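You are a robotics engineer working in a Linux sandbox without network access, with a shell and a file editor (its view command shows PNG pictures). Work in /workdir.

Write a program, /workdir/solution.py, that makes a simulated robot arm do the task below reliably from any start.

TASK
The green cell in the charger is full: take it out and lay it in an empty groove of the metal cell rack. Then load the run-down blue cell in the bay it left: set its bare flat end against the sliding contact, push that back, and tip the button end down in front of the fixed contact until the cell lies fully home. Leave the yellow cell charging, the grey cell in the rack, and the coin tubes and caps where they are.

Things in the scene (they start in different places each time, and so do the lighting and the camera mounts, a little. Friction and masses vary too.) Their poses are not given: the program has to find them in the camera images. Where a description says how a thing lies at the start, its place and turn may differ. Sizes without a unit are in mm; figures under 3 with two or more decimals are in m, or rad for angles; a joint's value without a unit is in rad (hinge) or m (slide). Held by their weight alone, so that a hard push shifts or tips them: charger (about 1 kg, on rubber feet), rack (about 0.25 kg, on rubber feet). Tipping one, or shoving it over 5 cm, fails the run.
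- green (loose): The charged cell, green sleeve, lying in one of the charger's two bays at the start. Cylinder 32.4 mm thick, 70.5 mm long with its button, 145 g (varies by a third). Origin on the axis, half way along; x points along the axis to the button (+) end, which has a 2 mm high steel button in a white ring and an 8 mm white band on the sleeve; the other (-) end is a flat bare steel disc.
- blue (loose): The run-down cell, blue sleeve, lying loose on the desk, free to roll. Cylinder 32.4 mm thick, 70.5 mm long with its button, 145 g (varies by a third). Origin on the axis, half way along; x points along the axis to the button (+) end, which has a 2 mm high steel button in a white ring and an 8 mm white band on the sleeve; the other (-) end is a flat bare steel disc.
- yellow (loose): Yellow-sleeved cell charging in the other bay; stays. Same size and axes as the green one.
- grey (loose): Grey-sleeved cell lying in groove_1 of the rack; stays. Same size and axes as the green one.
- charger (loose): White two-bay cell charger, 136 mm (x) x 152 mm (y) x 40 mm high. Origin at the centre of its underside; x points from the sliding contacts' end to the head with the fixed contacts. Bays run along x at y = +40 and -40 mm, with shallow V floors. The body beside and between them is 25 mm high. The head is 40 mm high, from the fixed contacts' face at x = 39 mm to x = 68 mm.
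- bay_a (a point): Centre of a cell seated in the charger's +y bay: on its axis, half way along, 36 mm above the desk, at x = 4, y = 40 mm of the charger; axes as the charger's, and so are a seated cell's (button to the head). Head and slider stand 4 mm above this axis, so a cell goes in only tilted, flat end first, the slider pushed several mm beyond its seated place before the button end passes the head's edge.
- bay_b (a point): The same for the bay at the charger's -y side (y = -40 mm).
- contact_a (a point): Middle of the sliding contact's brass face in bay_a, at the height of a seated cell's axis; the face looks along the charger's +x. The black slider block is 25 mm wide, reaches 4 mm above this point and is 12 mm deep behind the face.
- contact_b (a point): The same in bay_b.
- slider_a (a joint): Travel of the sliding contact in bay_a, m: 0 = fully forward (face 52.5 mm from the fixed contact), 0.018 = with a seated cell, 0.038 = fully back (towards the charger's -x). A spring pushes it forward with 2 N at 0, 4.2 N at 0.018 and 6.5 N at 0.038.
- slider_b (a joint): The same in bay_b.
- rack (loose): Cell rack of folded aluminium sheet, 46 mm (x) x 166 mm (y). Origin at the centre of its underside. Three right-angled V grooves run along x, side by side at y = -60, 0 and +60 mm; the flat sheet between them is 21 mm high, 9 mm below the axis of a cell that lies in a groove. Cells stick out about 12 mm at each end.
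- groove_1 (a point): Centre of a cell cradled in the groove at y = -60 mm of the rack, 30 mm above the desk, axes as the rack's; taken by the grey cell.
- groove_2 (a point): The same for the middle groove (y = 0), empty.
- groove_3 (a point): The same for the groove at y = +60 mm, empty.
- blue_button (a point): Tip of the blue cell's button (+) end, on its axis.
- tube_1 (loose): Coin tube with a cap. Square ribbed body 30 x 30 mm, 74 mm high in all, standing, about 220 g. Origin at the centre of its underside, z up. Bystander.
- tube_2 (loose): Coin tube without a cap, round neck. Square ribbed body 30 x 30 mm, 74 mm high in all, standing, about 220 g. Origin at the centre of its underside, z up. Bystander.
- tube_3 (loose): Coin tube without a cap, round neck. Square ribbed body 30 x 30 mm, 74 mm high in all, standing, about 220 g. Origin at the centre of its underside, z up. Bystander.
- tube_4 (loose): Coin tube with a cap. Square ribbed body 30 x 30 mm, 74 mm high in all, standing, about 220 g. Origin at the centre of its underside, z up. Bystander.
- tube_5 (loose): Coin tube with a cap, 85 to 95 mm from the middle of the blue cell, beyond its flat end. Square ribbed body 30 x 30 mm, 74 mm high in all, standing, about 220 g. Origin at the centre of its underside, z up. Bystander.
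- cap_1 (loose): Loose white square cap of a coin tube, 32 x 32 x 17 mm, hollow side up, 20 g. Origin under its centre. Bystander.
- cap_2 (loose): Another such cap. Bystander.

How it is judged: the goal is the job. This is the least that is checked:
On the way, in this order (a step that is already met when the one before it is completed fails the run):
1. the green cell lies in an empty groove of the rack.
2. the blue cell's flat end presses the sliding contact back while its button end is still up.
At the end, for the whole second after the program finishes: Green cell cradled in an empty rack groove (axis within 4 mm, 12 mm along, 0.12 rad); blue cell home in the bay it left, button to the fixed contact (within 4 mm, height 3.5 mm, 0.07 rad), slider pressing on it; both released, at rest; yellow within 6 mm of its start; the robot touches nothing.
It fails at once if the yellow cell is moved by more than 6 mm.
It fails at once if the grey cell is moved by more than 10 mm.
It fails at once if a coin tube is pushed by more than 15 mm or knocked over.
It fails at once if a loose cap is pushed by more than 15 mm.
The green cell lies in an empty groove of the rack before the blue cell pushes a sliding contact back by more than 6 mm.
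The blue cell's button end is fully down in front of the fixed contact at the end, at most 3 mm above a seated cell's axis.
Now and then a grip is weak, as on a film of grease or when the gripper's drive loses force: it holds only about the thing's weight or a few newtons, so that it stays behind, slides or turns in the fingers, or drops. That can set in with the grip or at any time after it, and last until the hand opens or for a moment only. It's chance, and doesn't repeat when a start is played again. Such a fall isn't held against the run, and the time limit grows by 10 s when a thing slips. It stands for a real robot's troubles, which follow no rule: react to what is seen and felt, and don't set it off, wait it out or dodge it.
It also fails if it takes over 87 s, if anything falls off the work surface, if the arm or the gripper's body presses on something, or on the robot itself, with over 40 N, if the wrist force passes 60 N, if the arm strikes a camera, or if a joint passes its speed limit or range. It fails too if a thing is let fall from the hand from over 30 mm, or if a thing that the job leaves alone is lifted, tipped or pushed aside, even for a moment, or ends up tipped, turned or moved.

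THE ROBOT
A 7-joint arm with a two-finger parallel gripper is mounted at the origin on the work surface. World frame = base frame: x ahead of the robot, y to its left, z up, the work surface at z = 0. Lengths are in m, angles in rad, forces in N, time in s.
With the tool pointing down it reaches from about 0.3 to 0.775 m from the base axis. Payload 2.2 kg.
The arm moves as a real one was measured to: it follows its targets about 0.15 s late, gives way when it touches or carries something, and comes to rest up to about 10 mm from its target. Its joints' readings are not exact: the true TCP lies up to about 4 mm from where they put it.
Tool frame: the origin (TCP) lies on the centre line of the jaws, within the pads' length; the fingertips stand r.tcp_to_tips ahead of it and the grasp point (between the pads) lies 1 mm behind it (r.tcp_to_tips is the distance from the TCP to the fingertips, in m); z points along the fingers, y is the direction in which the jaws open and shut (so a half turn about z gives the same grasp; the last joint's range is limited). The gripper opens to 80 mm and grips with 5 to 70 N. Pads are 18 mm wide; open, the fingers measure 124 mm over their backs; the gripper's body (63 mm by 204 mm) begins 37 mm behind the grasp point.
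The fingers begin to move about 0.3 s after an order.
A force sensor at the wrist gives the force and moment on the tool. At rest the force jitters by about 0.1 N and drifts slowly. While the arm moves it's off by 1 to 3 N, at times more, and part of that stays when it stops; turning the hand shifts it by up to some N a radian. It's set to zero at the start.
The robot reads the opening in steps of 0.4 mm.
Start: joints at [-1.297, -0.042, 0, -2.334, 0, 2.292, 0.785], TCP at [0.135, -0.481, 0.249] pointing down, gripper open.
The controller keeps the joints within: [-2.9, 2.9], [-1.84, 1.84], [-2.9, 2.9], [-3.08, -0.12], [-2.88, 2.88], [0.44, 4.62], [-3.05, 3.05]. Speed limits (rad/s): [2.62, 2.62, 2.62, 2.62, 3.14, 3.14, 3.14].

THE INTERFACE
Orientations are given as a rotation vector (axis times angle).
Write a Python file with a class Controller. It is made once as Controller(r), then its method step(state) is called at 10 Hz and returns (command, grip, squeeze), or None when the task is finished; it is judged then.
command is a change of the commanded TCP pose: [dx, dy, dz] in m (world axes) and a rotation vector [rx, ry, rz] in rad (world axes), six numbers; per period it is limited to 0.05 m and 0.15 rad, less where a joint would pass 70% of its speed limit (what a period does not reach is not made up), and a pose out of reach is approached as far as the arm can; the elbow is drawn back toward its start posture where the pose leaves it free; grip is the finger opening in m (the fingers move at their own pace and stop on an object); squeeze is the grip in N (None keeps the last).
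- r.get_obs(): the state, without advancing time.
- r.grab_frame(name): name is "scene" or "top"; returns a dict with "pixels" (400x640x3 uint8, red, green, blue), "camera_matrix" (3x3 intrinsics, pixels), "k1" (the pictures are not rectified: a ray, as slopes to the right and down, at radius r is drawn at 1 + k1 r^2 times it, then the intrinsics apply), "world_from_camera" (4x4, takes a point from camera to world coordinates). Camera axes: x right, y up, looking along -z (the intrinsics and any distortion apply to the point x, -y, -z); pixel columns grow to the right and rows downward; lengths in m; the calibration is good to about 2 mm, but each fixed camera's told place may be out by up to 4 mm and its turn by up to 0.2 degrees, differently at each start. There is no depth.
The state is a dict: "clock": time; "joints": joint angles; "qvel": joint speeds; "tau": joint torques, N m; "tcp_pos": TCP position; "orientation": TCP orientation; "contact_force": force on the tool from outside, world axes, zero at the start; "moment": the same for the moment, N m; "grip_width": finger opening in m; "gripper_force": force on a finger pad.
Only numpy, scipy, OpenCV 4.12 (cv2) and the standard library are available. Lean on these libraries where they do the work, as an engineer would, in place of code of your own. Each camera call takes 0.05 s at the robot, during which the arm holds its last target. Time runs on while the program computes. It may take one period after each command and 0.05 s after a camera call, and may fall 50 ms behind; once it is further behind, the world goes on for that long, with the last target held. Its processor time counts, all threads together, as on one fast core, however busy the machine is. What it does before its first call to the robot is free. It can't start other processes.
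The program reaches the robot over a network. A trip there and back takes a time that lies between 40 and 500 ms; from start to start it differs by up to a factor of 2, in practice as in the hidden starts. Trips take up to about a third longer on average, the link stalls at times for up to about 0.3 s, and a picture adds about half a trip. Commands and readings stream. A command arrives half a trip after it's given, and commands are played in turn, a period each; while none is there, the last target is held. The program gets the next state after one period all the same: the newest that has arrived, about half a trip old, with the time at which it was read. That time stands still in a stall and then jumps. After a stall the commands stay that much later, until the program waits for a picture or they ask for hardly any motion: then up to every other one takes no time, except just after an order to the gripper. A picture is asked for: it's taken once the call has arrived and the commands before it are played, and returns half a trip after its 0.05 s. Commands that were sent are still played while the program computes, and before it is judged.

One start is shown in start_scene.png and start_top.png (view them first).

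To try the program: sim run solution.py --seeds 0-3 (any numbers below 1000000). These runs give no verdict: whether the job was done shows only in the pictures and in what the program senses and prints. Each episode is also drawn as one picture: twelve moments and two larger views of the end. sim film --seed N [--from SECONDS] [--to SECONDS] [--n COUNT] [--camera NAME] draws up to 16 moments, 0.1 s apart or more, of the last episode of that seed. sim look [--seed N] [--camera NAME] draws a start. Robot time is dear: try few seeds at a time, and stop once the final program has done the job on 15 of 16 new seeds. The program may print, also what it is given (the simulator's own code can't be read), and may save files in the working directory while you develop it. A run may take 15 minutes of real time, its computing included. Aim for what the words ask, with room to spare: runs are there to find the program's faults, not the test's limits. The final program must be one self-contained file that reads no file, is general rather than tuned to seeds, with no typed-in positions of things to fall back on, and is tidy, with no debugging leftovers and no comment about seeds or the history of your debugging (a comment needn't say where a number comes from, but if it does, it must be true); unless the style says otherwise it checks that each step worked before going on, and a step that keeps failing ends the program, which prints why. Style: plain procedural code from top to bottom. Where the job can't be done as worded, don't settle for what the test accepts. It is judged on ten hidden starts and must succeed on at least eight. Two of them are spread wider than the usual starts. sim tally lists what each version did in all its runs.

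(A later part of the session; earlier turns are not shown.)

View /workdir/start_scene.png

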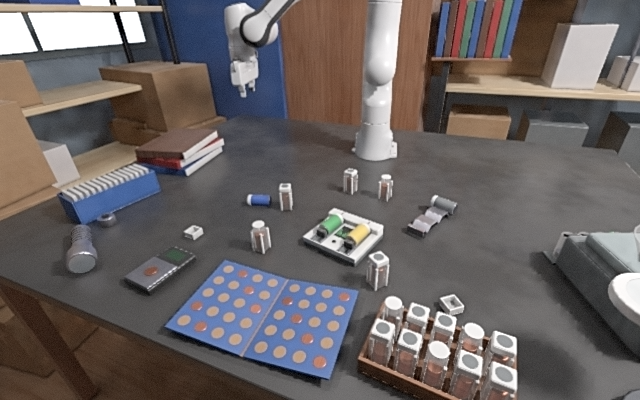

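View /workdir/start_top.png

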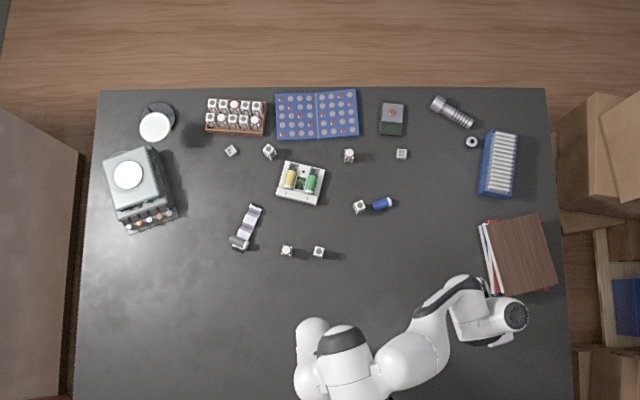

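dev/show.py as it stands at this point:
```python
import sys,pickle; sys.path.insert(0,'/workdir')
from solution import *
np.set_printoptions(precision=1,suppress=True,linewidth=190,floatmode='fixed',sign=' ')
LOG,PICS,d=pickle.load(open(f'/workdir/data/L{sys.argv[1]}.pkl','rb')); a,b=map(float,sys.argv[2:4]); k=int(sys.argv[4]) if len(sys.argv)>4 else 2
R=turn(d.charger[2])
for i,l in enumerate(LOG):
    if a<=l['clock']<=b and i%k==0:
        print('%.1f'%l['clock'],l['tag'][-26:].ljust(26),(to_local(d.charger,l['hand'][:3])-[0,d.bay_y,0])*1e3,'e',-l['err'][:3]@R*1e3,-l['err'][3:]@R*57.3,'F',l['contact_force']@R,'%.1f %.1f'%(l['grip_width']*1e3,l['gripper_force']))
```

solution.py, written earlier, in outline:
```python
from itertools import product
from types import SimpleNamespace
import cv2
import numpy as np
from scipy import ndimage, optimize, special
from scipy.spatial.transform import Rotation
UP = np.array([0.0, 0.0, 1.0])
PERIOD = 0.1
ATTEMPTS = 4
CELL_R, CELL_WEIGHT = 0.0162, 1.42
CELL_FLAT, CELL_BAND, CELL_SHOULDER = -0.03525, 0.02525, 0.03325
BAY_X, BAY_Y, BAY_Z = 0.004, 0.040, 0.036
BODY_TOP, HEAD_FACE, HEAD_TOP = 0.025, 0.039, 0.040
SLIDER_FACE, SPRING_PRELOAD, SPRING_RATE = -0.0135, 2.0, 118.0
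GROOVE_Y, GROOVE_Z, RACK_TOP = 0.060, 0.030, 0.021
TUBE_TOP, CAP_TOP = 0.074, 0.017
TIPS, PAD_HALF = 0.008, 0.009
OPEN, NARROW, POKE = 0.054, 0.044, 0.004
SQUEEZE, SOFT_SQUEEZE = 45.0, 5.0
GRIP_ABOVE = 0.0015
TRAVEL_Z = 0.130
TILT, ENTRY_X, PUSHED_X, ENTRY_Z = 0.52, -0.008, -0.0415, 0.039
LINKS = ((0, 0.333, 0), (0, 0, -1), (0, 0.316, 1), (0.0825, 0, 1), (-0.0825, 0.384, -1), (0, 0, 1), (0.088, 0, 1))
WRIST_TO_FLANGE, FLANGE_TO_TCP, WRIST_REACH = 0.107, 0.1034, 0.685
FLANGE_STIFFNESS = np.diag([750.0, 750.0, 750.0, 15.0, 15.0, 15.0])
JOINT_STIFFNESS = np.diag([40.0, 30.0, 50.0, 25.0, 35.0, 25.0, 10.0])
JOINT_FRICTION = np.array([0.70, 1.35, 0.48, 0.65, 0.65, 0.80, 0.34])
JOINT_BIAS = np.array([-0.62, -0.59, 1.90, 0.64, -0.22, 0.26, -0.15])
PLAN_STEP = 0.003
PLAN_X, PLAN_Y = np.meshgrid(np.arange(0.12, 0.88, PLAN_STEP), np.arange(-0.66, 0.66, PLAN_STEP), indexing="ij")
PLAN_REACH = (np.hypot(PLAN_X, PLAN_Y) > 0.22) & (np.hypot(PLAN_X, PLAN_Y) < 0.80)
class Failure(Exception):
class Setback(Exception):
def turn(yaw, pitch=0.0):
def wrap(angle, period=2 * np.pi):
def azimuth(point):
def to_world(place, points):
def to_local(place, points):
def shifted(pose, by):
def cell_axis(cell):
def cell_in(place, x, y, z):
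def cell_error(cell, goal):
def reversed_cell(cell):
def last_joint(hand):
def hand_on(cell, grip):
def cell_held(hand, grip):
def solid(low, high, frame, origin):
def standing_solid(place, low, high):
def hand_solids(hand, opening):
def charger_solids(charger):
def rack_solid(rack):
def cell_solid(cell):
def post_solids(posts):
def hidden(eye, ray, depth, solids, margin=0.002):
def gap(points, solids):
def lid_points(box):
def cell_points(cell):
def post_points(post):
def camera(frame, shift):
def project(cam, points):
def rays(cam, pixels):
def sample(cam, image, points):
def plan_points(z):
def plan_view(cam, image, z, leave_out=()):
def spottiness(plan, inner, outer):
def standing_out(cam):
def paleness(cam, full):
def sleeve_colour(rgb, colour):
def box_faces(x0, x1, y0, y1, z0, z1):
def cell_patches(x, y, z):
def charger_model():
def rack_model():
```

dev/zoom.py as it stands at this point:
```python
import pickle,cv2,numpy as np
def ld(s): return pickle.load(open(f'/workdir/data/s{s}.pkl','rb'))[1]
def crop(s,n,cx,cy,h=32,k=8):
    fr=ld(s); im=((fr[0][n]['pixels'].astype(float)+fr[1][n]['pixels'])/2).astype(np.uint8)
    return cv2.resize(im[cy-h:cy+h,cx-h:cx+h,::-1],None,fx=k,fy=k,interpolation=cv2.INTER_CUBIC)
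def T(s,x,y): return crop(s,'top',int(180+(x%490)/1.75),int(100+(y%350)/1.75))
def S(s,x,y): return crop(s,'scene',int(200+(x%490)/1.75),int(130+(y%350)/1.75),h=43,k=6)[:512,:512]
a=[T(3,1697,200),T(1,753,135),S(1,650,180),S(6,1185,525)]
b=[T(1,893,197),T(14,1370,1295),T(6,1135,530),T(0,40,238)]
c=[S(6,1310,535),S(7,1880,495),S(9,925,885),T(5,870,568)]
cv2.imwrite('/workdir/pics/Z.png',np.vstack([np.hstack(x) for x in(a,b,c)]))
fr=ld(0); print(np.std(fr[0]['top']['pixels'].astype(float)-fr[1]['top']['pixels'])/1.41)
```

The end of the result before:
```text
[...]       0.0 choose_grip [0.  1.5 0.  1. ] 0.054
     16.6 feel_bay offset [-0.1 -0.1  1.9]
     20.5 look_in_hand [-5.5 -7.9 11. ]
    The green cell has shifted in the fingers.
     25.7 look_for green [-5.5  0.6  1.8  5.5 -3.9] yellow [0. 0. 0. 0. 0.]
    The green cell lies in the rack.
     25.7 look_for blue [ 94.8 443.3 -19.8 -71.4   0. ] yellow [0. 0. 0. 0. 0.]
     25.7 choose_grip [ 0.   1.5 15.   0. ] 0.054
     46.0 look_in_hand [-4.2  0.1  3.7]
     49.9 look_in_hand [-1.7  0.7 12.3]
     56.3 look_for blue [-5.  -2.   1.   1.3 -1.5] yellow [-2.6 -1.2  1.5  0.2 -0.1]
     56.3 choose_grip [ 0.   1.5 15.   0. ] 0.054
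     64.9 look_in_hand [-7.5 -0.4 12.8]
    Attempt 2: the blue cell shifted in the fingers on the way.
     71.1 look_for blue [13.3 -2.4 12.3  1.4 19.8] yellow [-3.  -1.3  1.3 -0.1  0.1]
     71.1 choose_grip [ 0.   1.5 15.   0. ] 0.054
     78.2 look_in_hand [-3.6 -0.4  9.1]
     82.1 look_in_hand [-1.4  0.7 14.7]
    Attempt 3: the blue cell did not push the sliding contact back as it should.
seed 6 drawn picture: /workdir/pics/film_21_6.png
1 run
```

```bash
cd /workdir; python3 dev/show.py 6 0 56 3; cat > dev/pics.py <<'E'
import sys,pickle; sys.path.insert(0,'/workdir')
from solution import *
ims=[]
for s in sys.argv[1:]:
  LOG,PICS,d=pickle.load(open(f'/workdir/data/L{s}.pkl','rb'))
  for t,n,c,h in PICS[2:]:
    if n=='top': continue
    P=h[:3] if h[2]<.12 else d.bay[:3]
    u=np.round(project(c,P)).astype(int); H=36;k=6
    im=cv2.resize(c['rgb'][u[1]-H:u[1]+H,u[0]-H:u[0]+H,::-1],None,fx=k,fy=k,interpolation=cv2.INTER_CUBIC)
    q=(project(c,P)-u+H+.5)*k; cv2.drawMarker(im,tuple(q.astype(int)),(0,0,255),cv2.MARKER_CROSS,12); cv2.putText(im,'%s %.1f'%(s,t),(5,20),0,.6,(0,255,255),2); ims.append(im)
while len(ims)%4: ims.append(ims[0]*0)
cv2.imwrite('/workdir/pics/Z.png',np.vstack([np.hstack(ims[i:i+4]) for i in range(0,len(ims),4)]))
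E
python3 dev/pics.py 6
```

View /workdir/pics/Z.png

```text
0.0                            [ 406.2  590.8  248.3] e [ 0.0  0.0  0.0] [-0.1 -0.1  0.0] F [ 0.0  0.0  0.0] 80.5 0.0
1.4 feel_bay/travel/move       [ 389.4  586.3  244.8] e [ 16.8   4.6   3.6] [-0.1 -0.0 -1.7] F [ 0.0  0.2  0.1] 4.2 0.0
1.7 feel_bay/travel/move       [ 341.2  569.7  234.6] e [ 54.1  18.0  13.0] [ 0.1  0.0 -5.3] F [ 1.8  1.0  0.7] 4.2 0.0
2.0 feel_bay/travel/move       [ 269.1  533.8  218.8] e [ 83.7  38.6  19.1] [ 0.2  0.1 -8.9] F [ 0.8  0.3 -0.9] 4.2 0.0
2.3 feel_bay/travel/move       [ 186.0  471.7  198.8] e [ 98.9  66.6  24.0] [  0.1   0.4 -11.8] F [-0.3 -0.1  0.2] 4.2 0.0
2.6 feel_bay/travel/move       [ 108.3  383.0  176.6] e [ 95.6  98.3  27.4] [ -0.0   0.3 -13.4] F [-1.3  1.1  2.5] 4.2 0.0
2.9 feel_bay/travel/move       [  50.6  276.7  154.5] e [  74.7  121.0   27.9] [  0.0   0.1 -13.5] F [ 1.1  0.9 -0.9] 4.2 0.0
3.2 feel_bay/travel/move       [  18.8  169.5  134.5] e [  45.0  124.4   25.9] [ -0.2   0.2 -12.4] F [ 0.3 -2.3  1.6] 4.2 0.0
3.5 feel_bay/travel/move       [   9.0   79.4  118.7] e [  19.1  106.5   21.4] [ -0.4   0.2 -10.0] F [ 1.6 -0.7  0.3] 4.2 0.0
3.8 feel_bay/travel/move       [  10.2   20.4  108.5] e [  5.0  71.4  14.7] [-0.6  0.1 -6.7] F [ 2.1  0.7  1.2] 4.2 0.0
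4.1 feel_bay/travel/move       [ 12.0  -0.0 105.0] e [  3.5  25.2   7.0] [-1.0 -0.0 -2.6] F [ 2.7  0.7  0.2] 4.2 0.0
4.4 feel_bay/move              [ 12.0   0.0  80.3] e [ 2.4 -1.5 26.3] [-0.7  0.0 -0.1] F [ 1.3 -0.9  0.1] 4.2 0.0
4.7 y/settle/come_to_rest/wait [ 12.0   0.0  67.2] e [  2.3   1.4  25.0] [-0.1 -0.0 -0.1] F [ 1.5  0.8  1.7] 4.2 0.0
5.0 y/settle/come_to_rest/wait [ 12.0   0.0  67.2] e [ 1.8  0.8 -2.3] [-0.1 -0.0 -0.1] F [ 1.3  0.4 -0.7] 4.2 0.0
5.3 el_bay/settle/come_to_rest [ 12.0   0.0  67.2] e [-1.4  0.2 -1.8] [ 0.2  0.3 -0.3] F [ 1.8  0.9 -0.2] 4.2 0.0
5.6 el_bay/settle/come_to_rest [ 12.0   0.0  67.2] e [-1.5  0.2 -2.7] [ 0.3  0.2 -0.5] F [ 1.6  0.5  0.4] 4.2 0.0
5.9 el_bay/settle/come_to_rest [ 12.0   0.0  67.2] e [-1.9  0.1 -3.2] [ 0.3  0.2 -0.5] F [ 1.4  0.5  0.3] 4.2 0.0
6.2 el_bay/settle/come_to_rest [ 12.0   0.0  67.2] e [-2.1  0.1 -3.7] [ 0.3  0.2 -0.5] F [ 1.4  0.3  0.2] 4.2 0.0
6.5 el_bay/settle/come_to_rest [ 12.0   0.0  67.2] e [-2.4  0.1 -4.0] [ 0.3  0.2 -0.5] F [ 1.5  0.5 -0.1] 4.2 0.0
6.8 el_bay/settle/come_to_rest [ 12.0   0.0  67.2] e [-2.6  0.0 -4.3] [ 0.3  0.2 -0.5] F [ 1.4  0.3 -0.0] 4.2 0.0
7.1 el_bay/settle/come_to_rest [ 12.0   0.0  67.2] e [-2.7  0.0 -4.5] [ 0.3  0.2 -0.5] F [ 1.7  0.5 -0.1] 4.2 0.0
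7.4 y/settle/come_to_rest/wait [ 12.0   0.0  67.2] e [-2.8  0.0 -4.7] [ 0.3  0.2 -0.5] F [ 1.7  0.4  0.0] 4.2 0.0
7.7 el_bay/settle/come_to_rest [ 12.0   0.0  67.2] e [ 0.4 -0.4  4.6] [-0.8 -0.0  0.6] F [ 1.1  0.5  0.3] 4.2 0.0
8.0 el_bay/settle/come_to_rest [ 12.0   0.0  67.2] e [ 3.3 -0.2  5.2] [-1.0 -0.3  0.8] F [ 1.8  0.6  0.1] 4.2 0.0
8.3 y/settle/come_to_rest/wait [ 12.0   0.0  67.2] e [ 3.4 -0.4  5.2] [-1.2 -0.3  0.8] F [ 1.5  0.3  0.1] 4.2 0.0
8.6 el_bay/settle/come_to_rest [ 12.0   0.0  67.2] e [ 1.5 -0.2  0.3] [-0.1 -0.2  0.2] F [ 1.7 -0.0 -0.2] 4.2 0.0
8.9 el_bay/settle/come_to_rest [ 12.0   0.0  67.2] e [-0.2  0.3 -0.2] [ 0.2 -0.0  0.1] F [ 1.7  0.4  0.2] 4.2 0.0
9.2 feel_bay/touch             [ 12.0   0.0  62.8] e [-0.2  0.4  4.2] [ 0.3  0.0  0.1] F [ 1.5  0.6 -0.0] 4.2 0.0
9.5 feel_bay/touch             [ 12.0   0.0  58.3] e [-0.0  0.2  6.6] [ 0.2  0.0 -0.1] F [ 1.7  0.1 -0.1] 4.2 0.0
9.8 feel_bay/move              [ 12.0   0.0  64.2] e [ 0.1  0.1 -4.0] [ 0.2  0.1 -0.0] F [ 4.5  0.7  5.6] 4.2 2.7
10.1 feel_bay/open_hand/wait    [ 12.0   0.0  64.2] e [-0.2  0.0 -3.1] [ 0.1  0.1 -0.1] F [ 1.7  0.3  0.2] 4.2 0.0
10.4 feel_bay/open_hand/wait    [ 12.0   0.0  64.2] e [-0.8 -0.2 -0.2] [ 0.0  0.2 -0.3] F [ 1.6  0.4  0.0] 26.5 0.0
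10.7 feel_bay/move              [12.7 -0.0 60.7] e [-1.5 -0.2  3.3] [-0.0  0.2 -0.3] F [ 1.5  0.6  0.1] 52.9 0.0
11.0 feel_bay/move              [ 17.0   0.0  40.0] e [-5.2 -0.2 23.6] [-0.1  0.1 -0.3] F [ 1.6  0.9  0.5] 54.1 0.0
11.3 feel_bay/come_to_rest/wait [ 17.0   0.0  40.0] e [ 1.6  0.2  3.5] [ 0.2 -0.1 -0.1] F [ 2.4  1.4  0.1] 54.1 0.0
11.6 feel_bay/come_to_rest      [ 17.0   0.0  40.0] e [ 1.2  0.3 -2.6] [ 0.3  0.2 -0.1] F [ 1.2  0.8  0.1] 54.1 0.0
11.9 feel_bay/touch             [ 19.9   0.0  40.0] e [-1.7  0.4 -2.6] [ 0.3  0.2 -0.1] F [ 1.4  0.4  0.1] 54.1 0.0
12.2 feel_bay/touch             [22.7 -0.0 40.0] e [-4.7 -0.1 -2.1] [ 0.3  0.3  0.0] F [ 1.2  0.2  0.0] 54.1 0.0
12.5 feel_bay/touch             [ 24.6   0.0  40.0] e [-4.1 -0.2 -1.2] [ 0.4  0.2  0.1] F [ 1.8  0.4 -0.0] 54.1 0.0
12.8 feel_bay/touch             [ 27.5   0.0  40.0] e [-5.0 -0.0 -1.2] [ 0.4  0.1  0.1] F [ 1.3  0.8 -0.1] 54.1 0.0
13.1 feel_bay/touch             [30.3 -0.0 40.0] e [-4.9 -0.1 -1.2] [ 0.5  0.1  0.2] F [ 1.0  0.5 -0.0] 54.1 0.0
13.4 feel_bay/touch             [33.2 -0.0 40.0] e [-4.9  0.0 -1.2] [ 0.5  0.1  0.3] F [ 1.5  0.7 -0.3] 54.1 0.0
13.7 feel_bay/move              [19.1 -0.1 38.8] e [ 11.0   0.1   0.1] [ 0.5  0.3  0.3] F [-0.1  0.6 -0.2] 54.1 0.7
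14.0 y/settle/come_to_rest/wait [  4.0   0.0  37.5] e [ 25.0   0.1   2.0] [ 0.4  0.4  0.2] F [ 2.9  0.4 -0.9] 54.1 0.0
14.3 y/settle/come_to_rest/wait [  4.0   0.0  37.5] e [ 2.5  0.6  3.7] [ 0.3  0.5  0.1] F [ 0.9  1.2  0.8] 54.1 0.0
14.6 feel_bay                   [  4.0   0.0  37.5] e [-0.4  0.5 -0.7] [ 0.3  0.2  0.1] F [ 1.8  0.6  0.1] 54.1 0.0
14.9 feel_bay                   [  4.0   0.0  37.5] e [-0.7  0.4 -0.5] [ 0.2  0.2  0.1] F [ 1.3  0.6  0.1] 54.1 0.0
15.2 feel_bay                   [  4.0   0.0  37.5] e [-0.6 -0.0 -0.2] [-0.2 -0.0 -0.2] F [ 1.4  0.5 -0.2] 51.8 0.0
15.5 feel_bay                   [  4.0   0.0  37.5] e [-0.5 -0.1 -0.2] [-0.2 -0.0 -0.2] F [ 1.7  0.4  0.4] 46.9 0.0
15.8 feel_bay                   [  4.0   0.0  37.5] e [-0.5 -0.1 -0.2] [-0.2 -0.1 -0.2] F [ 1.4  0.3  0.5] 42.3 0.0
16.1 feel_bay                   [  4.0   0.0  37.5] e [-0.5 -0.1 -0.2] [-0.2 -0.1 -0.2] F [ 1.5  0.5  0.1] 37.4 0.0
16.4 feel_bay                   [  4.0   0.0  37.5] e [-0.5 -0.1 -0.2] [-0.2 -0.1 -0.2] F [ 1.7  0.4  0.2] 32.5 0.0
16.7 close_hand/wait            [  4.0   0.0  37.5] e [-0.5 -0.0 -0.2] [-0.2 -0.1 -0.2] F [ 1.6  0.9  0.4] 32.1 5.0
17.0 move                       [  4.0   0.0  47.6] e [ -0.5  -0.1 -10.3] [-0.2 -0.1 -0.1] F [ 1.7  1.6  0.3] 31.8 45.0
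17.3 move                       [  4.0   0.0  73.5] e [ -0.7  -0.1 -34.5] [-0.3 -0.1 -0.2] F [ 2.5  0.0 -2.9] 31.8 45.0
17.6 move                       [   4.0    0.0  103.8] e [  0.5  -0.5 -47.2] [-0.2 -0.5 -0.2] F [ 3.1  0.7 -2.9] 31.8 45.0
17.9 move                       [   4.0    0.0  125.4] e [ -3.7  -1.4 -35.3] [-0.3  0.1 -0.2] F [ 0.5  0.5 -1.1] 31.8 45.0
18.2 travel/move                [  5.6  -3.2 130.0] e [ -4.3   2.1 -11.8] [-0.3  0.0  1.0] F [ 1.1  1.7 -0.9] 31.8 45.0
18.5 travel/move                [ 28.6 -43.2 130.0] e [-25.7  42.5   1.1] [-0.3  0.0 16.4] F [ 1.4  0.2 -0.8] 31.8 45.0
18.8 travel/move                [ 65.0 -94.6 130.0] e [-52.3  74.7  -1.2] [-0.3 -0.3 32.1] F [-0.2  0.8  0.7] 31.8 45.0
19.1 travel/move                [  83.3 -116.3  130.0] e [-36.5  37.6  -1.9] [-0.2 -0.5 23.8] F [ 3.0 -0.2  0.0] 31.8 45.0
19.4 move                       [  83.3 -116.3  107.1] e [-3.9 -0.1 22.1] [ 0.3 -0.5  5.8] F [ 1.1 -0.7 -1.4] 31.8 45.0
19.7 settle/come_to_rest/wait   [  83.3 -116.3   95.0] e [ 1.9 -0.5 29.3] [ 0.2 -0.4  0.7] F [ 0.2 -0.2  0.4] 31.8 45.0
20.0 settle/come_to_rest/wait   [  83.3 -116.3   95.0] e [ 3.6  1.3  0.2] [ 0.3 -0.4  0.3] F [ 1.1 -0.1 -2.2] 31.8 45.0
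20.1 settle/come_to_rest        [  83.3 -116.3   95.0] e [ 2.7  1.0 -2.7] [ 0.2 -0.2  0.3] F [ 0.6 -0.6 -0.8] 31.8 45.0
20.9 lay_down/move              [  82.8 -115.7   85.9] e [ 2.3 -0.3  7.3] [-1.1 -1.2  0.3] F [ 0.9 -0.0 -1.2] 31.8 45.0
21.2 lay_down/move              [  80.8 -113.5   51.9] e [ 2.7 -2.9 41.7] [-5.4 -4.8 -0.3] F [ 0.6 -0.2 -1.1] 31.8 45.0
21.5 lay_down/move              [  79.7 -112.3   32.6] e [ 4.3 -1.3 31.0] [-4.3 -4.5 -0.7] F [-0.7 -0.5 -1.8] 31.8 45.0
21.8 lay_down/come_to_rest/wait [  79.7 -112.3   32.6] e [ 2.8 -2.8  4.5] [-1.3 -0.9 -0.7] F [-0.7 -2.5  0.6] 31.8 45.0
22.1 lay_down/come_to_rest      [  79.7 -112.3   32.6] e [ 1.1 -2.5  4.1] [-0.8 -0.3 -0.8] F [ 0.1 -1.4 -0.3] 31.8 45.0
22.4 lay_down/touch             [  79.7 -112.3   28.2] e [ 1.1 -2.5  8.5] [-0.8 -0.3 -0.8] F [-0.3 -1.5  0.0] 31.8 45.0
22.7 lay_down/touch             [  79.7 -112.3   23.8] e [ 0.0 -3.0 11.7] [-0.7 -0.3 -0.7] F [-0.2 -1.9  0.9] 31.8 45.0
23.0 lay_down/open_hand/wait    [  79.7 -112.3   34.8] e [-0.3 -3.1 -0.1] [-0.7 -0.3 -0.7] F [ 1.4  0.2  6.3] 31.8 45.0
23.3 lay_down/open_hand/wait    [  79.7 -112.3   34.8] e [-0.2 -2.7  2.2] [-0.5 -0.5 -0.8] F [ 0.8 -0.2 -1.2] 31.8 45.0
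23.6 tand_back/travel/rise/move [  79.7 -112.3   48.7] e [  0.1  -2.4 -11.9] [-0.4 -0.5 -0.7] F [ 0.6  0.1  0.3] 43.8 0.0
23.9 tand_back/travel/rise/move [  79.7 -112.3  100.6] e [ -0.7  -2.9 -60.5] [-0.4 -0.4 -0.6] F [ 0.7 -0.1 -1.0] 43.8 0.0
24.2 tand_back/travel/rise/move [  79.7 -112.3  130.0] e [ -6.4  -5.5 -43.8] [-0.4 -0.1 -0.6] F [ 0.7  0.3 -0.3] 43.8 0.0
24.5 stand_back/travel/move     [ 93.1 -68.3 135.9] e [-16.7 -46.4  -3.3] [ 0.9  0.8  3.0] F [ 0.5  0.2  0.7] 43.8 0.0
24.8 stand_back/travel/move     [ 139.0   26.0  150.0] e [ -56.1 -114.8  -18.7] [  4.3   1.9  10.0] F [ 2.6 -1.0  0.2] 43.8 0.0
25.1 stand_back/travel/move     [ 200.5  101.1  164.1] e [-89.8 -96.1 -22.4] [  5.7   0.7  11.4] F [-1.4 -3.4  0.7] 43.8 0.0
25.4 stand_back/travel/move     [ 229.4  126.1  170.0] e [-54.8 -35.2 -11.7] [ 3.2 -0.5  5.3] F [-0.0  1.0 -0.5] 43.8 0.0
25.7 reach_for/travel/move      [ 226.6  128.7  169.5] e [-5.4 -4.7  0.6] [ 0.1  0.4 -0.7] F [ 1.5  0.9 -0.3] 43.8 0.0
27.2 reach_for/travel/move      [ 189.5  169.4  162.5] e [ 37.8 -44.8  11.3] [ 2.3  1.7 -1.3] F [ 0.0 -0.3  0.4] 43.8 0.0
27.5 reach_for/travel/move      [ 136.6  259.7  150.0] e [  66.1 -109.5   23.0] [ 5.6  2.9 -1.4] F [ 1.2 -1.2 -0.5] 53.3 0.0
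27.8 reach_for/travel/move      [ 105.1  369.5  137.5] e [  46.6 -133.0   25.8] [ 7.0  4.0 -2.4] F [-1.4  1.3  0.6] 54.1 0.0
28.1 reach_for/travel/move      [  98.9  438.2  130.5] e [ 17.6 -89.3  19.9] [ 6.2  1.7 -2.0] F [-1.8 -1.5  0.5] 54.1 0.0
28.4 reach_for/move             [  98.8  443.3  116.4] e [  5.6 -11.5  18.5] [ 2.7 -0.1 -1.2] F [-1.5  1.4  1.0] 54.1 0.0
28.7 reach_for/move             [  98.8  443.3   71.6] e [-1.1  0.5 53.6] [ 0.7 -0.1 -0.6] F [-0.1  0.1  0.6] 54.1 0.0
29.0 r/settle/come_to_rest/wait [  98.8  443.3   58.0] e [ 0.2 -2.9 27.6] [ 0.3 -0.3 -0.3] F [ 0.5 -1.0 -0.2] 54.1 0.0
29.3 r/settle/come_to_rest/wait [  98.8  443.3   58.0] e [ 0.0 -3.5 -2.0] [ 0.1  0.1 -0.5] F [ 0.3  0.1 -0.4] 54.1 0.0
29.6 ch_for/settle/come_to_rest [  98.8  443.3   58.0] e [-3.5 -3.0 -1.0] [-0.6  1.0 -0.9] F [ 0.1 -0.3  0.4] 54.1 0.0
29.9 ch_for/settle/come_to_rest [  98.8  443.3   58.0] e [-4.1 -3.0 -2.1] [-0.9  1.3 -0.4] F [ 0.0 -0.3  0.5] 54.1 0.0
30.2 ch_for/settle/come_to_rest [  98.8  443.3   58.0] e [-4.4 -2.7 -2.7] [-1.0  1.5 -0.0] F [ 0.2 -0.3  0.3] 54.1 0.0
30.5 ch_for/settle/come_to_rest [  98.8  443.3   58.0] e [-4.7 -2.7 -3.1] [-1.0  1.5  0.0] F [ 0.0 -0.1  0.4] 54.1 0.0
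30.8 ch_for/settle/come_to_rest [  98.8  443.3   58.0] e [-4.9 -2.6 -3.3] [-1.1  1.5  0.0] F [ 0.2 -0.1  0.6] 54.1 0.0
31.1 ch_for/settle/come_to_rest [  98.8  443.3   58.0] e [-5.1 -2.6 -3.4] [-1.1  1.5  0.0] F [ 0.5 -0.1  0.4] 54.1 0.0
31.4 ch_for/settle/come_to_rest [  98.8  443.3   58.0] e [-5.2 -2.6 -3.5] [-1.1  1.5  0.0] F [ 0.1 -0.4  0.9] 54.1 0.0
31.7 r/settle/come_to_rest/wait [  98.8  443.3   58.0] e [-5.3 -2.6 -3.5] [-1.2  1.5  0.0] F [ 0.1 -0.3  0.7] 54.1 0.0
32.0 ch_for/settle/come_to_rest [  98.8  443.3   58.0] e [-0.3  1.1  6.2] [ 0.8 -0.8 -0.4] F [ 0.3 -0.0  0.7] 54.1 0.0
32.3 ch_for/settle/come_to_rest [  98.8  443.3   58.0] e [ 2.6  0.5  6.3] [ 1.0 -1.3 -0.5] F [ 0.1  0.1  0.2] 54.1 0.0
32.6 r/settle/come_to_rest/wait [  98.8  443.3   58.0] e [ 2.9  0.8  6.2] [ 1.2 -1.5 -0.5] F [-0.1 -0.2  0.2] 54.1 0.0
32.9 ch_for/settle/come_to_rest [  98.8  443.3   58.0] e [ 1.4 -0.0 -0.4] [ 0.3 -0.3  0.0] F [-0.3 -0.7 -0.0] 54.1 0.0
33.2 ch_for/settle/come_to_rest [  98.8  443.3   58.0] e [-0.1  0.3 -0.5] [ 0.1  0.1  0.1] F [ 0.3  0.1  0.7] 54.1 0.0
33.5 reach_for/move             [  98.8  443.3   53.3] e [-0.4 -0.0  4.3] [-0.1  0.2  0.0] F [ 0.1 -0.1  0.5] 54.1 0.0
33.8 reach_for/move             [  98.8  443.3   34.4] e [-0.3 -0.2 22.9] [-0.1  0.2 -0.0] F [-0.4 -0.7  0.4] 54.1 0.0
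34.1 reach_for/move             [  98.8  443.3   18.9] e [ 1.1 -1.4 23.2] [-0.2  0.1 -0.2] F [-0.0 -0.4  0.6] 54.1 0.0
34.4 each_for/come_to_rest/wait [  98.8  443.3   17.7] e [ 0.8 -1.7  4.6] [-0.2  0.1 -0.4] F [-0.2 -0.5 -0.1] 54.1 0.0
34.7 each_for/come_to_rest/wait [  98.8  443.3   17.7] e [-0.7 -1.0  0.3] [-0.3  0.3 -0.5] F [-0.1 -0.4  0.3] 54.1 0.0
35.0 close_hand/wait            [  98.8  443.3   17.7] e [-1.1 -1.0  0.6] [-0.4  0.4 -0.5] F [ 0.1 -0.4  0.3] 54.1 0.0
35.3 close_hand/wait            [  98.8  443.3   17.7] e [-0.1  0.1  0.5] [ 0.1  0.1  0.3] F [ 0.4 -0.3  0.3] 54.1 0.0
35.6 close_hand/wait            [  98.8  443.3   17.7] e [ 0.4  0.7  0.4] [ 0.3 -0.0  0.8] F [-0.5 -0.2  0.0] 32.5 0.7
35.9 insert/travel/rise/move    [  98.8  443.3   40.8] e [  0.5   0.7 -22.8] [ 0.3 -0.1  0.8] F [ 0.0 -0.5  0.5] 31.8 44.9
36.2 insert/travel/rise/move    [  98.8  443.3   91.2] e [ -0.8   1.4 -65.5] [ 0.3 -0.0  0.8] F [-0.0 -0.4 -2.3] 31.8 44.9
36.5 insert/travel/rise/move    [  98.8  443.3  127.3] e [ -5.1   2.9 -51.4] [ 0.3  0.1  0.5] F [ 0.3 -0.3 -2.2] 31.8 44.9
36.8 insert/travel/move         [  97.9  441.8  130.0] e [-1.5  3.3 -7.2] [ 0.1  0.0 -0.4] F [ 0.2  0.2 -0.5] 31.8 44.9
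37.1 insert/travel/move         [  93.2  434.4  130.0] e [ 6.3  9.3  1.1] [-0.3 -0.5 -5.0] F [ 0.8  0.6 -0.9] 31.8 44.9
37.4 insert/travel/move         [  85.0  420.6  130.0] e [ 11.3  16.8   0.7] [ -1.0  -0.9 -10.6] F [-0.4  0.2 -2.7] 31.8 44.9
37.7 insert/travel/move         [  74.1  400.7  130.0] e [ 15.1  24.3   0.7] [ -1.5  -1.6 -16.2] F [ 0.9 -0.8 -1.0] 31.8 44.9
38.0 insert/travel/move         [  61.4  375.0  130.0] e [16.4 31.5 -0.1] [ -1.4  -2.4 -20.8] F [ 1.4 -0.6 -0.4] 31.8 44.9
38.3 insert/travel/move         [  48.1  344.0  130.0] e [16.1 38.3 -2.3] [ -0.9  -3.0 -25.0] F [-1.0 -0.2 -1.1] 31.8 44.9
38.6 insert/travel/move         [  35.4  308.6  130.0] e [15.3 43.8 -1.8] [ -0.1  -3.6 -28.3] F [ 2.3  0.2 -1.9] 31.8 44.9
38.9 insert/travel/move         [  24.3  269.9  130.0] e [13.8 49.1 -2.1] [  1.0  -3.8 -31.2] F [-0.0  0.2 -1.0] 31.8 44.9
39.2 insert/travel/move         [  15.8  229.1  130.0] e [11.0 51.4 -1.9] [  2.0  -3.4 -32.0] F [ 2.8  0.3 -1.0] 31.8 44.9
39.5 insert/travel/move         [  10.1  187.9  130.0] e [ 8.4 53.3 -1.4] [  2.8  -2.4 -32.2] F [ 0.1  0.4 -0.3] 31.8 44.9
39.8 insert/travel/move         [   7.5  147.8  130.0] e [ 5.5 53.4 -0.7] [  4.1  -0.9 -30.9] F [ 1.9  2.1 -2.9] 31.8 44.9
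40.1 insert/travel/move         [   7.5  110.2  130.0] e [  4.1  49.8   0.5] [  3.7   0.6 -29.4] F [ 0.6  1.7 -1.0] 31.8 44.9
40.4 insert/travel/move         [   9.6   76.7  130.0] e [  1.0  47.6   0.8] [  3.0   1.4 -27.2] F [ 1.2  2.8 -3.4] 31.8 44.9
40.7 insert/travel/move         [  12.9   48.2  130.0] e [-1.1 40.7  0.4] [  2.2   1.8 -23.3] F [ 0.5  2.4 -1.0] 31.8 44.9
41.0 insert/travel/move         [  16.5   25.9  130.0] e [-1.3 30.7  0.9] [  0.8   1.5 -18.4] F [-1.0  3.5 -1.5] 31.8 44.9
41.3 insert/travel/move         [  19.6   10.2  130.0] e [-0.3 18.3  1.4] [ -0.3   0.9 -13.5] F [-0.4  1.6 -2.0] 31.8 44.9
41.6 insert/travel/move         [  21.5    1.6  130.0] e [  0.9  10.1   0.8] [-0.7  0.2 -8.0] F [ 0.2  2.3 -1.5] 31.8 44.9
41.9 insert/move                [  21.8    0.0  126.9] e [ 2.5  1.9  3.5] [-0.7 -0.4 -2.4] F [-0.8  1.5 -2.2] 31.8 44.9
42.2 insert/move                [  21.8    0.0  100.9] e [  2.1   0.9  27.7] [-0.0 -0.5  0.4] F [-0.6  1.8 -2.1] 31.8 44.9
42.5 t/settle/come_to_rest/wait [ 21.8   0.0  97.8] e [  2.8   3.5  11.0] [ 0.9 -0.5  0.3] F [ 0.2  2.6 -1.6] 31.8 44.9
42.8 t/settle/come_to_rest/wait [ 21.8   0.0  97.8] e [ 2.6  3.4 -4.7] [ 1.2 -0.4  0.0] F [-0.7  1.9 -1.7] 31.8 44.9
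43.1 insert/settle/come_to_rest [ 21.8   0.0  97.8] e [ 1.8  2.8 -5.7] [ 1.2 -0.4 -0.2] F [-0.3  2.1 -2.0] 31.8 44.9
43.4 insert/settle/come_to_rest [ 21.8   0.0  97.8] e [ 1.2  2.6 -6.5] [ 1.2 -0.5 -0.2] F [-0.7  2.1 -2.0] 31.8 44.9
43.6 insert/settle/come_to_rest [ 21.8   0.0  97.8] e [ 0.9  2.6 -7.0] [ 1.2 -0.5 -0.2] F [-0.6  1.9 -2.1] 31.8 44.9
44.0 t/settle/come_to_rest/wait [ 21.8   0.0  97.8] e [ 0.7  2.5 -7.0] [ 1.3 -0.5 -0.2] F [-0.6  2.1 -1.9] 31.8 44.9
44.3 t/settle/come_to_rest/wait [ 21.8   0.0  97.8] e [ 0.5  1.8 -6.1] [ 0.8 -0.6 -0.1] F [-1.4  1.6 -3.5] 31.8 44.9
44.6 insert/settle/come_to_rest [ 21.8   0.0  97.8] e [-0.4 -2.5  8.4] [-1.8  0.0  0.6] F [-0.4  1.8 -1.6] 31.8 44.9
44.9 t/settle/come_to_rest/wait [ 21.8   0.0  97.8] e [ 1.8 -1.1  6.6] [-2.0 -0.3  0.6] F [-0.6  1.9 -2.4] 31.8 44.9
45.2 t/settle/come_to_rest/wait [ 21.8   0.0  97.8] e [ 2.1 -1.5  6.1] [-2.0 -0.3  0.6] F [-0.6  1.9 -1.9] 31.8 44.9
45.5 insert/settle/come_to_rest [ 21.8   0.0  97.8] e [ 1.4 -1.2  0.4] [-0.2 -0.1  0.1] F [-0.6  1.4 -2.8] 31.8 44.9
45.8 insert/settle/come_to_rest [ 21.8   0.0  97.8] e [-0.5 -0.6 -0.3] [ 0.3  0.1 -0.0] F [-0.3  2.1 -1.9] 31.8 44.9
46.4 insert/move                [21.4 -0.0 92.9] e [-0.2  0.2  4.4] [ 0.8  0.2  0.1] F [-0.4  1.8 -2.0] 31.8 44.9
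46.7 insert/move                [19.7 -0.0 73.1] e [ 1.9 -0.5 23.6] [ 0.5  0.1  0.2] F [-0.3  2.4 -1.7] 31.8 44.9
47.0 insert/move                [18.3 -0.0 57.0] e [  3.8   0.9  23.3] [ 0.4 -0.1  0.3] F [-0.3  2.3 -2.7] 31.8 44.9
47.3 insert/come_to_rest/wait   [ 18.2   0.0  55.7] e [ 2.0  1.4  4.0] [ 0.3 -0.1  0.2] F [-0.3  1.9 -2.2] 31.8 44.9
47.6 insert/come_to_rest/wait   [ 18.2   0.0  55.7] e [ 0.1  1.0 -0.1] [ 0.3  0.0  0.3] F [-0.6  1.8 -1.9] 31.8 44.9
47.9 insert/work_spring         [ 16.8   0.0  55.7] e [ 1.2  1.2  0.1] [ 0.4  0.1  0.4] F [-0.5  2.0 -1.8] 31.8 44.9
48.2 insert/work_spring         [ 9.8 -0.0 55.7] e [ 7.7  1.5  0.3] [ 0.5  0.2  0.4] F [ 0.3  1.9 -1.7] 31.8 44.9
48.5 insert/work_spring         [-0.3 -0.0 55.7] e [ 14.8   2.1   1.7] [ 0.6  0.1  0.5] F [ 2.4  1.5 -0.7] 31.8 44.9
48.8 insert/work_spring         [-9.8 -0.0 55.7] e [ 13.4   2.3   1.6] [ 0.5  0.3  0.6] F [ 3.7  1.5 -0.4] 31.8 44.9
49.1 insert/work_spring         [-14.9   0.0  55.7] e [ 8.5  2.3  1.6] [ 0.5  0.3  0.6] F [ 4.6  1.5  0.5] 31.8 44.9
49.4 t/settle/come_to_rest/wait [-15.3  -0.0  55.7] e [ 2.0  2.3  1.6] [ 0.5  0.2  0.6] F [ 5.4  1.8  1.6] 31.8 44.9
49.7 t/settle/come_to_rest/wait [-15.3  -0.0  55.7] e [ 0.3  2.4  1.7] [ 0.5  0.1  0.7] F [ 5.5  1.5  1.7] 31.8 44.9
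50.3 insert/work_spring         [-14.7  -0.0  55.1] e [-0.2  2.3  2.4] [ 0.5 -1.4  0.7] F [ 5.4  1.6  2.2] 31.8 44.9
50.6 insert/work_spring         [-12.3   0.0  51.7] e [-2.7 -0.5  4.1] [-0.4 -8.1 -0.3] F [ 5.7  2.6  3.6] 31.8 44.9
50.9 insert/work_spring         [-9.5 -0.0 46.7] e [-7.1 -1.8  4.1] [ -0.4 -12.8  -0.5] F [ 5.2  3.9  4.3] 31.8 44.9
51.2 insert/work_spring         [-7.9 -0.0 42.3] e [-6.4 -1.7  3.8] [ -0.5 -11.9  -0.7] F [ 5.7  3.0  4.1] 31.8 44.9
51.5 insert/work_spring         [-7.4 -0.0 40.5] e [-3.5 -1.4  0.6] [-0.3 -5.8 -0.8] F [ 4.1  2.0  2.0] 31.8 44.9
51.8 insert/come_to_rest/wait   [-7.4 -0.0 40.5] e [-1.1 -1.3 -1.7] [-0.3 -0.9 -0.8] F [ 3.0  2.9  0.4] 31.8 44.9
52.1 insert/come_to_rest        [-7.4 -0.0 40.5] e [-0.9 -1.3 -1.7] [-0.4 -0.4 -0.7] F [ 3.6  2.9 -0.1] 31.8 44.9
52.4 insert/work_spring         [-4.3 -0.0 39.0] e [-4.0 -1.3 -0.2] [-0.4 -0.4 -0.7] F [ 3.8  3.1 -0.5] 31.8 44.9
52.7 insert/work_spring         [-1.2  0.0 37.5] e [-6.2 -1.3  1.2] [-0.4 -0.3 -0.7] F [ 3.5  3.0  1.4] 31.8 44.9
53.0 insert/touch               [-1.2  0.0 33.7] e [-2.8 -1.2  4.9] [-0.5 -0.2 -0.7] F [ 2.3  3.6  1.7] 31.8 44.9
53.3 insert/touch               [-1.2  0.0 31.5] e [-2.5 -1.2  7.0] [-0.5 -0.2 -0.6] F [ 3.4  3.4  4.1] 31.8 44.9
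53.6 insert/open_hand/wait      [-1.2  0.0 31.5] e [-2.5 -1.2  6.9] [-0.5 -0.2 -0.6] F [ 4.7  3.8  6.8] 31.8 44.9
53.9 insert/open_hand/wait      [-1.2  0.0 31.5] e [-2.0 -1.2  5.8] [-0.5 -0.3 -0.6] F [-0.9  2.2  1.3] 35.2 0.0
54.2 tand_back/travel/rise/move [-1.2  0.0 56.1] e [ -1.0  -3.5 -21.6] [-0.5 -0.2 -0.5] F [ 0.4  0.9  5.6] 43.8 2.7
54.5 tand_back/travel/rise/move [ -1.2   0.0 105.4] e [ -2.1  -3.8 -65.1] [-0.5 -0.2 -0.5] F [-1.0  2.3 -0.9] 43.8 0.0
54.8 tand_back/travel/rise/move [ -1.2   0.0 130.0] e [ -7.0  -5.3 -39.3] [-0.8  0.1 -0.7] F [-0.1  2.1  1.1] 43.8 0.0
55.1 stand_back/travel/move     [ 41.5 -24.1 135.9] e [-44.6  20.0  -7.0] [-0.7  1.9 -4.0] F [-0.6  2.3  1.1] 43.8 0.0
55.4 stand_back/travel/move     [146.7 -63.9 150.0] e [-129.6   47.6  -22.8] [ -1.0   5.7 -10.2] F [-1.5  4.0  0.5] 43.8 0.0
55.7 stand_back/travel/move     [251.0 -78.3 164.1] e [-143.9   10.9  -26.7] [ -1.7   5.7 -10.7] F [-1.1  0.6 -0.8] 43.8 0.0
56.0 stand_back/travel/move     [292.7 -77.0 170.0] e [-70.9  -9.5 -14.8] [-0.1  2.6 -6.0] F [-1.5 -2.4  0.7] 43.8 0.0
```

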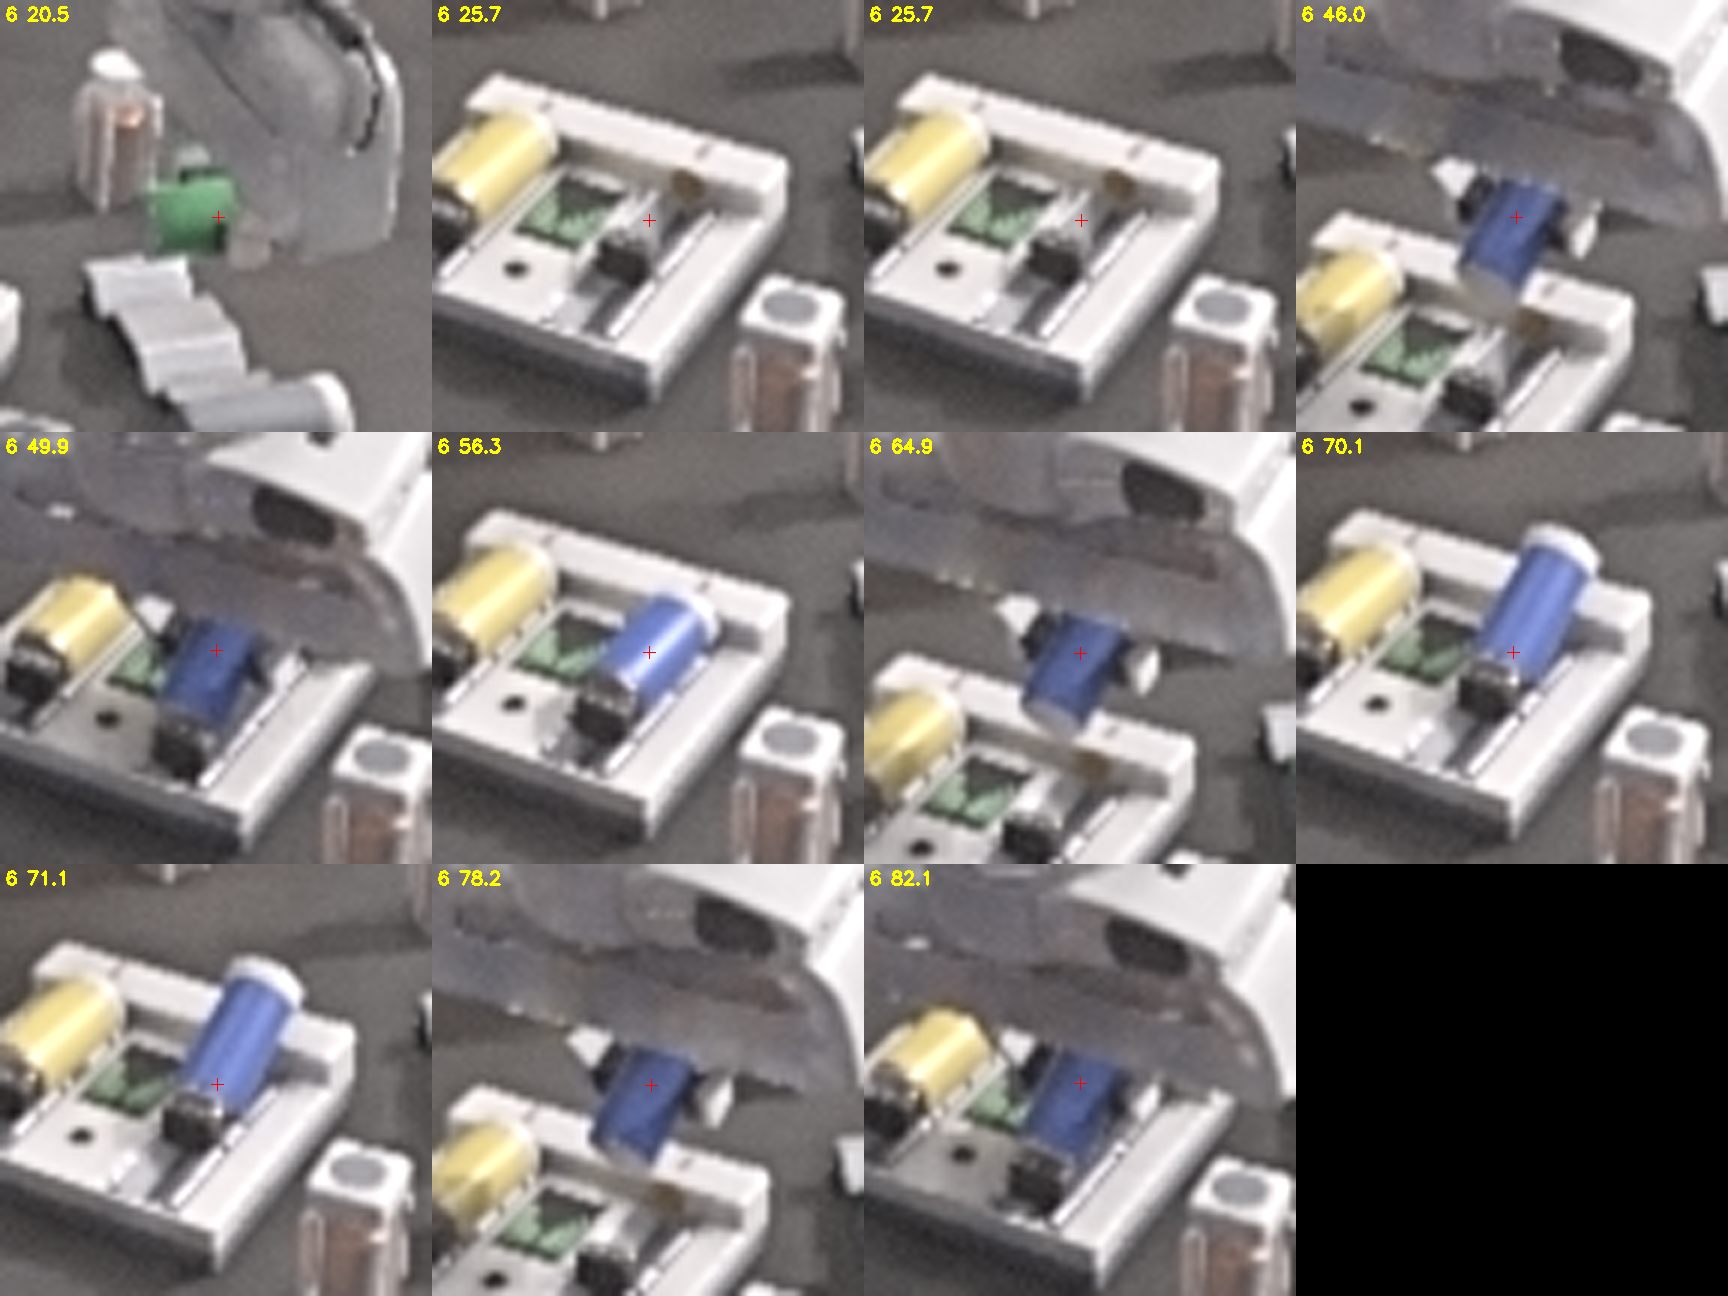

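```bash
cd /workdir; cat > dev/bias.py <<'E'
import sys,pickle; sys.path.insert(0,'/workdir')
import solution; from solution import *
np.set_printoptions(precision=1,suppress=True,linewidth=190)
U=np.array([1e3,1e3,1e3,57.3,57.3])
LOG,PICS,d=pickle.load(open('/workdir/data/L6.pkl','rb'))
P=[(t,n,dict(c,rgb=c['rgb'].astype(np.float32))) for t,n,c,h in PICS]
ims=[]
for i,(t,n,c) in enumerate(P):
    if n!='top': continue
    cams=[c,P[i+1][2]]
    print(t,c['at']*1e3,[(fit_model(k,charger_model(),d.charger)[0]-d.charger)*[1e3,1e3,57.3] for k in cams])
    for col,y in (('yellow',d.cells['yellow']),('blue' if t>1 else 'green',d.bay)):
        if col=='blue' and not 55<t<57: continue
        x,m=fit_cell(cams,col,lambda x:y+x,np.array([.02,.02,.02,1,.5]),d.cover); fr=np.eye(5)[[0,1,3]]
        print('  ',col,cell_error(y+x,y)*U,[cell_error(y+fit_cell([k],col,lambda x:y+x@fr,np.array([.02,.02,1]),d.cover)[0]@fr,y)*U for k in cams])
    if 55<t<57:
      for k in cams:
        u=np.round(project(k,d.bay[:3])).astype(int);H=22
        rgb=k['rgb'][u[1]-H:u[1]+H,u[0]-H:u[0]+H]; pix=np.dstack(np.meshgrid(np.arange(-H,H)+u[0],np.arange(-H,H)+u[1])).reshape(-1,2)
        v={'eye':k['at'],'ray':rays(k,pix.astype(float)),'size':np.linalg.norm(d.bay[:3]-k['at'])/k['K'][0,0]}
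        cov=sleeve_cover(v,d.bay).reshape(2*H,2*H); s=sleeve_colour(rgb,'blue'); s/=s.max()
        ims.append(np.hstack([rgb[...,::-1],np.dstack([s,s,s])*255,np.dstack([s,cov,cov])*255]))
cv2.imwrite('/workdir/pics/Z.png',cv2.resize(np.vstack(ims).astype(np.uint8),None,fx=10,fy=10,interpolation=0))
E
python3 dev/bias.py
```

View /workdir/pics/Z.png

```text
0.0417 [ 229.5  -14.9 1659.6] [array([-0.1,  0.2, -0.1]), array([ 0. , -0.4, -0.1])]
   yellow [-0.4 -0.7  1.3  0.1  0.3] [array([ 0.2, -1.5,  0. , -0.3,  0. ]), array([ 0.8,  0.6,  0. , -0. ,  0. ])]
   green [-0.9  0.3  0.7  1.2 -2. ] [array([ 0.1, -0.7,  0. ,  0.1,  0. ]), array([0.2, 0.9, 0. , 1.5, 0. ])]
25.7083 [ 229.5  -14.9 1659.6] [array([ 0.1, -0.2,  0. ]), array([0.5, 0. , 0. ])]
   yellow [-0.7 -0.7  1.4  0.7 -0.5] [array([-0.3, -1.4,  0. , -0.1,  0. ]), array([0.7, 0.5, 0. , 0.4, 0. ])]
25.7083 [ 229.5  -14.9 1659.6] [array([ 0.3, -0.2, -0.1]), array([0.5, 0. , 0. ])]
   yellow [-0.7 -0.7  1.4  0.5 -0.4] [array([-0.3, -1.4,  0. , -0.1,  0. ]), array([0.8, 0.6, 0. , 0.3, 0. ])]
56.2833 [ 229.5  -14.9 1659.6] [array([ 3.2,  0.3, -0.7]), array([ 2.9,  0.6, -0.9])]
   yellow [-2.6 -1.2  1.5  0.2 -0.1] [array([-2. , -2.3,  0. , -1.4,  0. ]), array([-1.4,  0.2,  0. ,  0.4,  0. ])]
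   blue [-5.1 -2.   1.1  1.  -1.7] [array([-4.4, -3. ,  0. , -1.6,  0. ]), array([-3.5, -1.1,  0. ,  1.6,  0. ])]
70.1333 [ 229.5  -14.9 1659.6] [array([ 3.6,  0.6, -0.6]), array([ 4. ,  0.4, -0.2])]
   yellow [-3.  -1.3  1.3 -0.1  0.1] [array([-2.4, -2.3,  0. , -1.4,  0. ]), array([-2.,  0.,  0., -0.,  0.])]
71.1333 [ 229.5  -14.9 1659.6] [array([ 3.6,  0.3, -0.6]), array([ 3.6,  0.7, -0.5])]
   yellow [-3.  -1.3  1.3 -0.1  0.1] [array([-2.4, -2.3,  0. , -1.5,  0. ]), array([-2.,  0.,  0.,  0.,  0.])]
```

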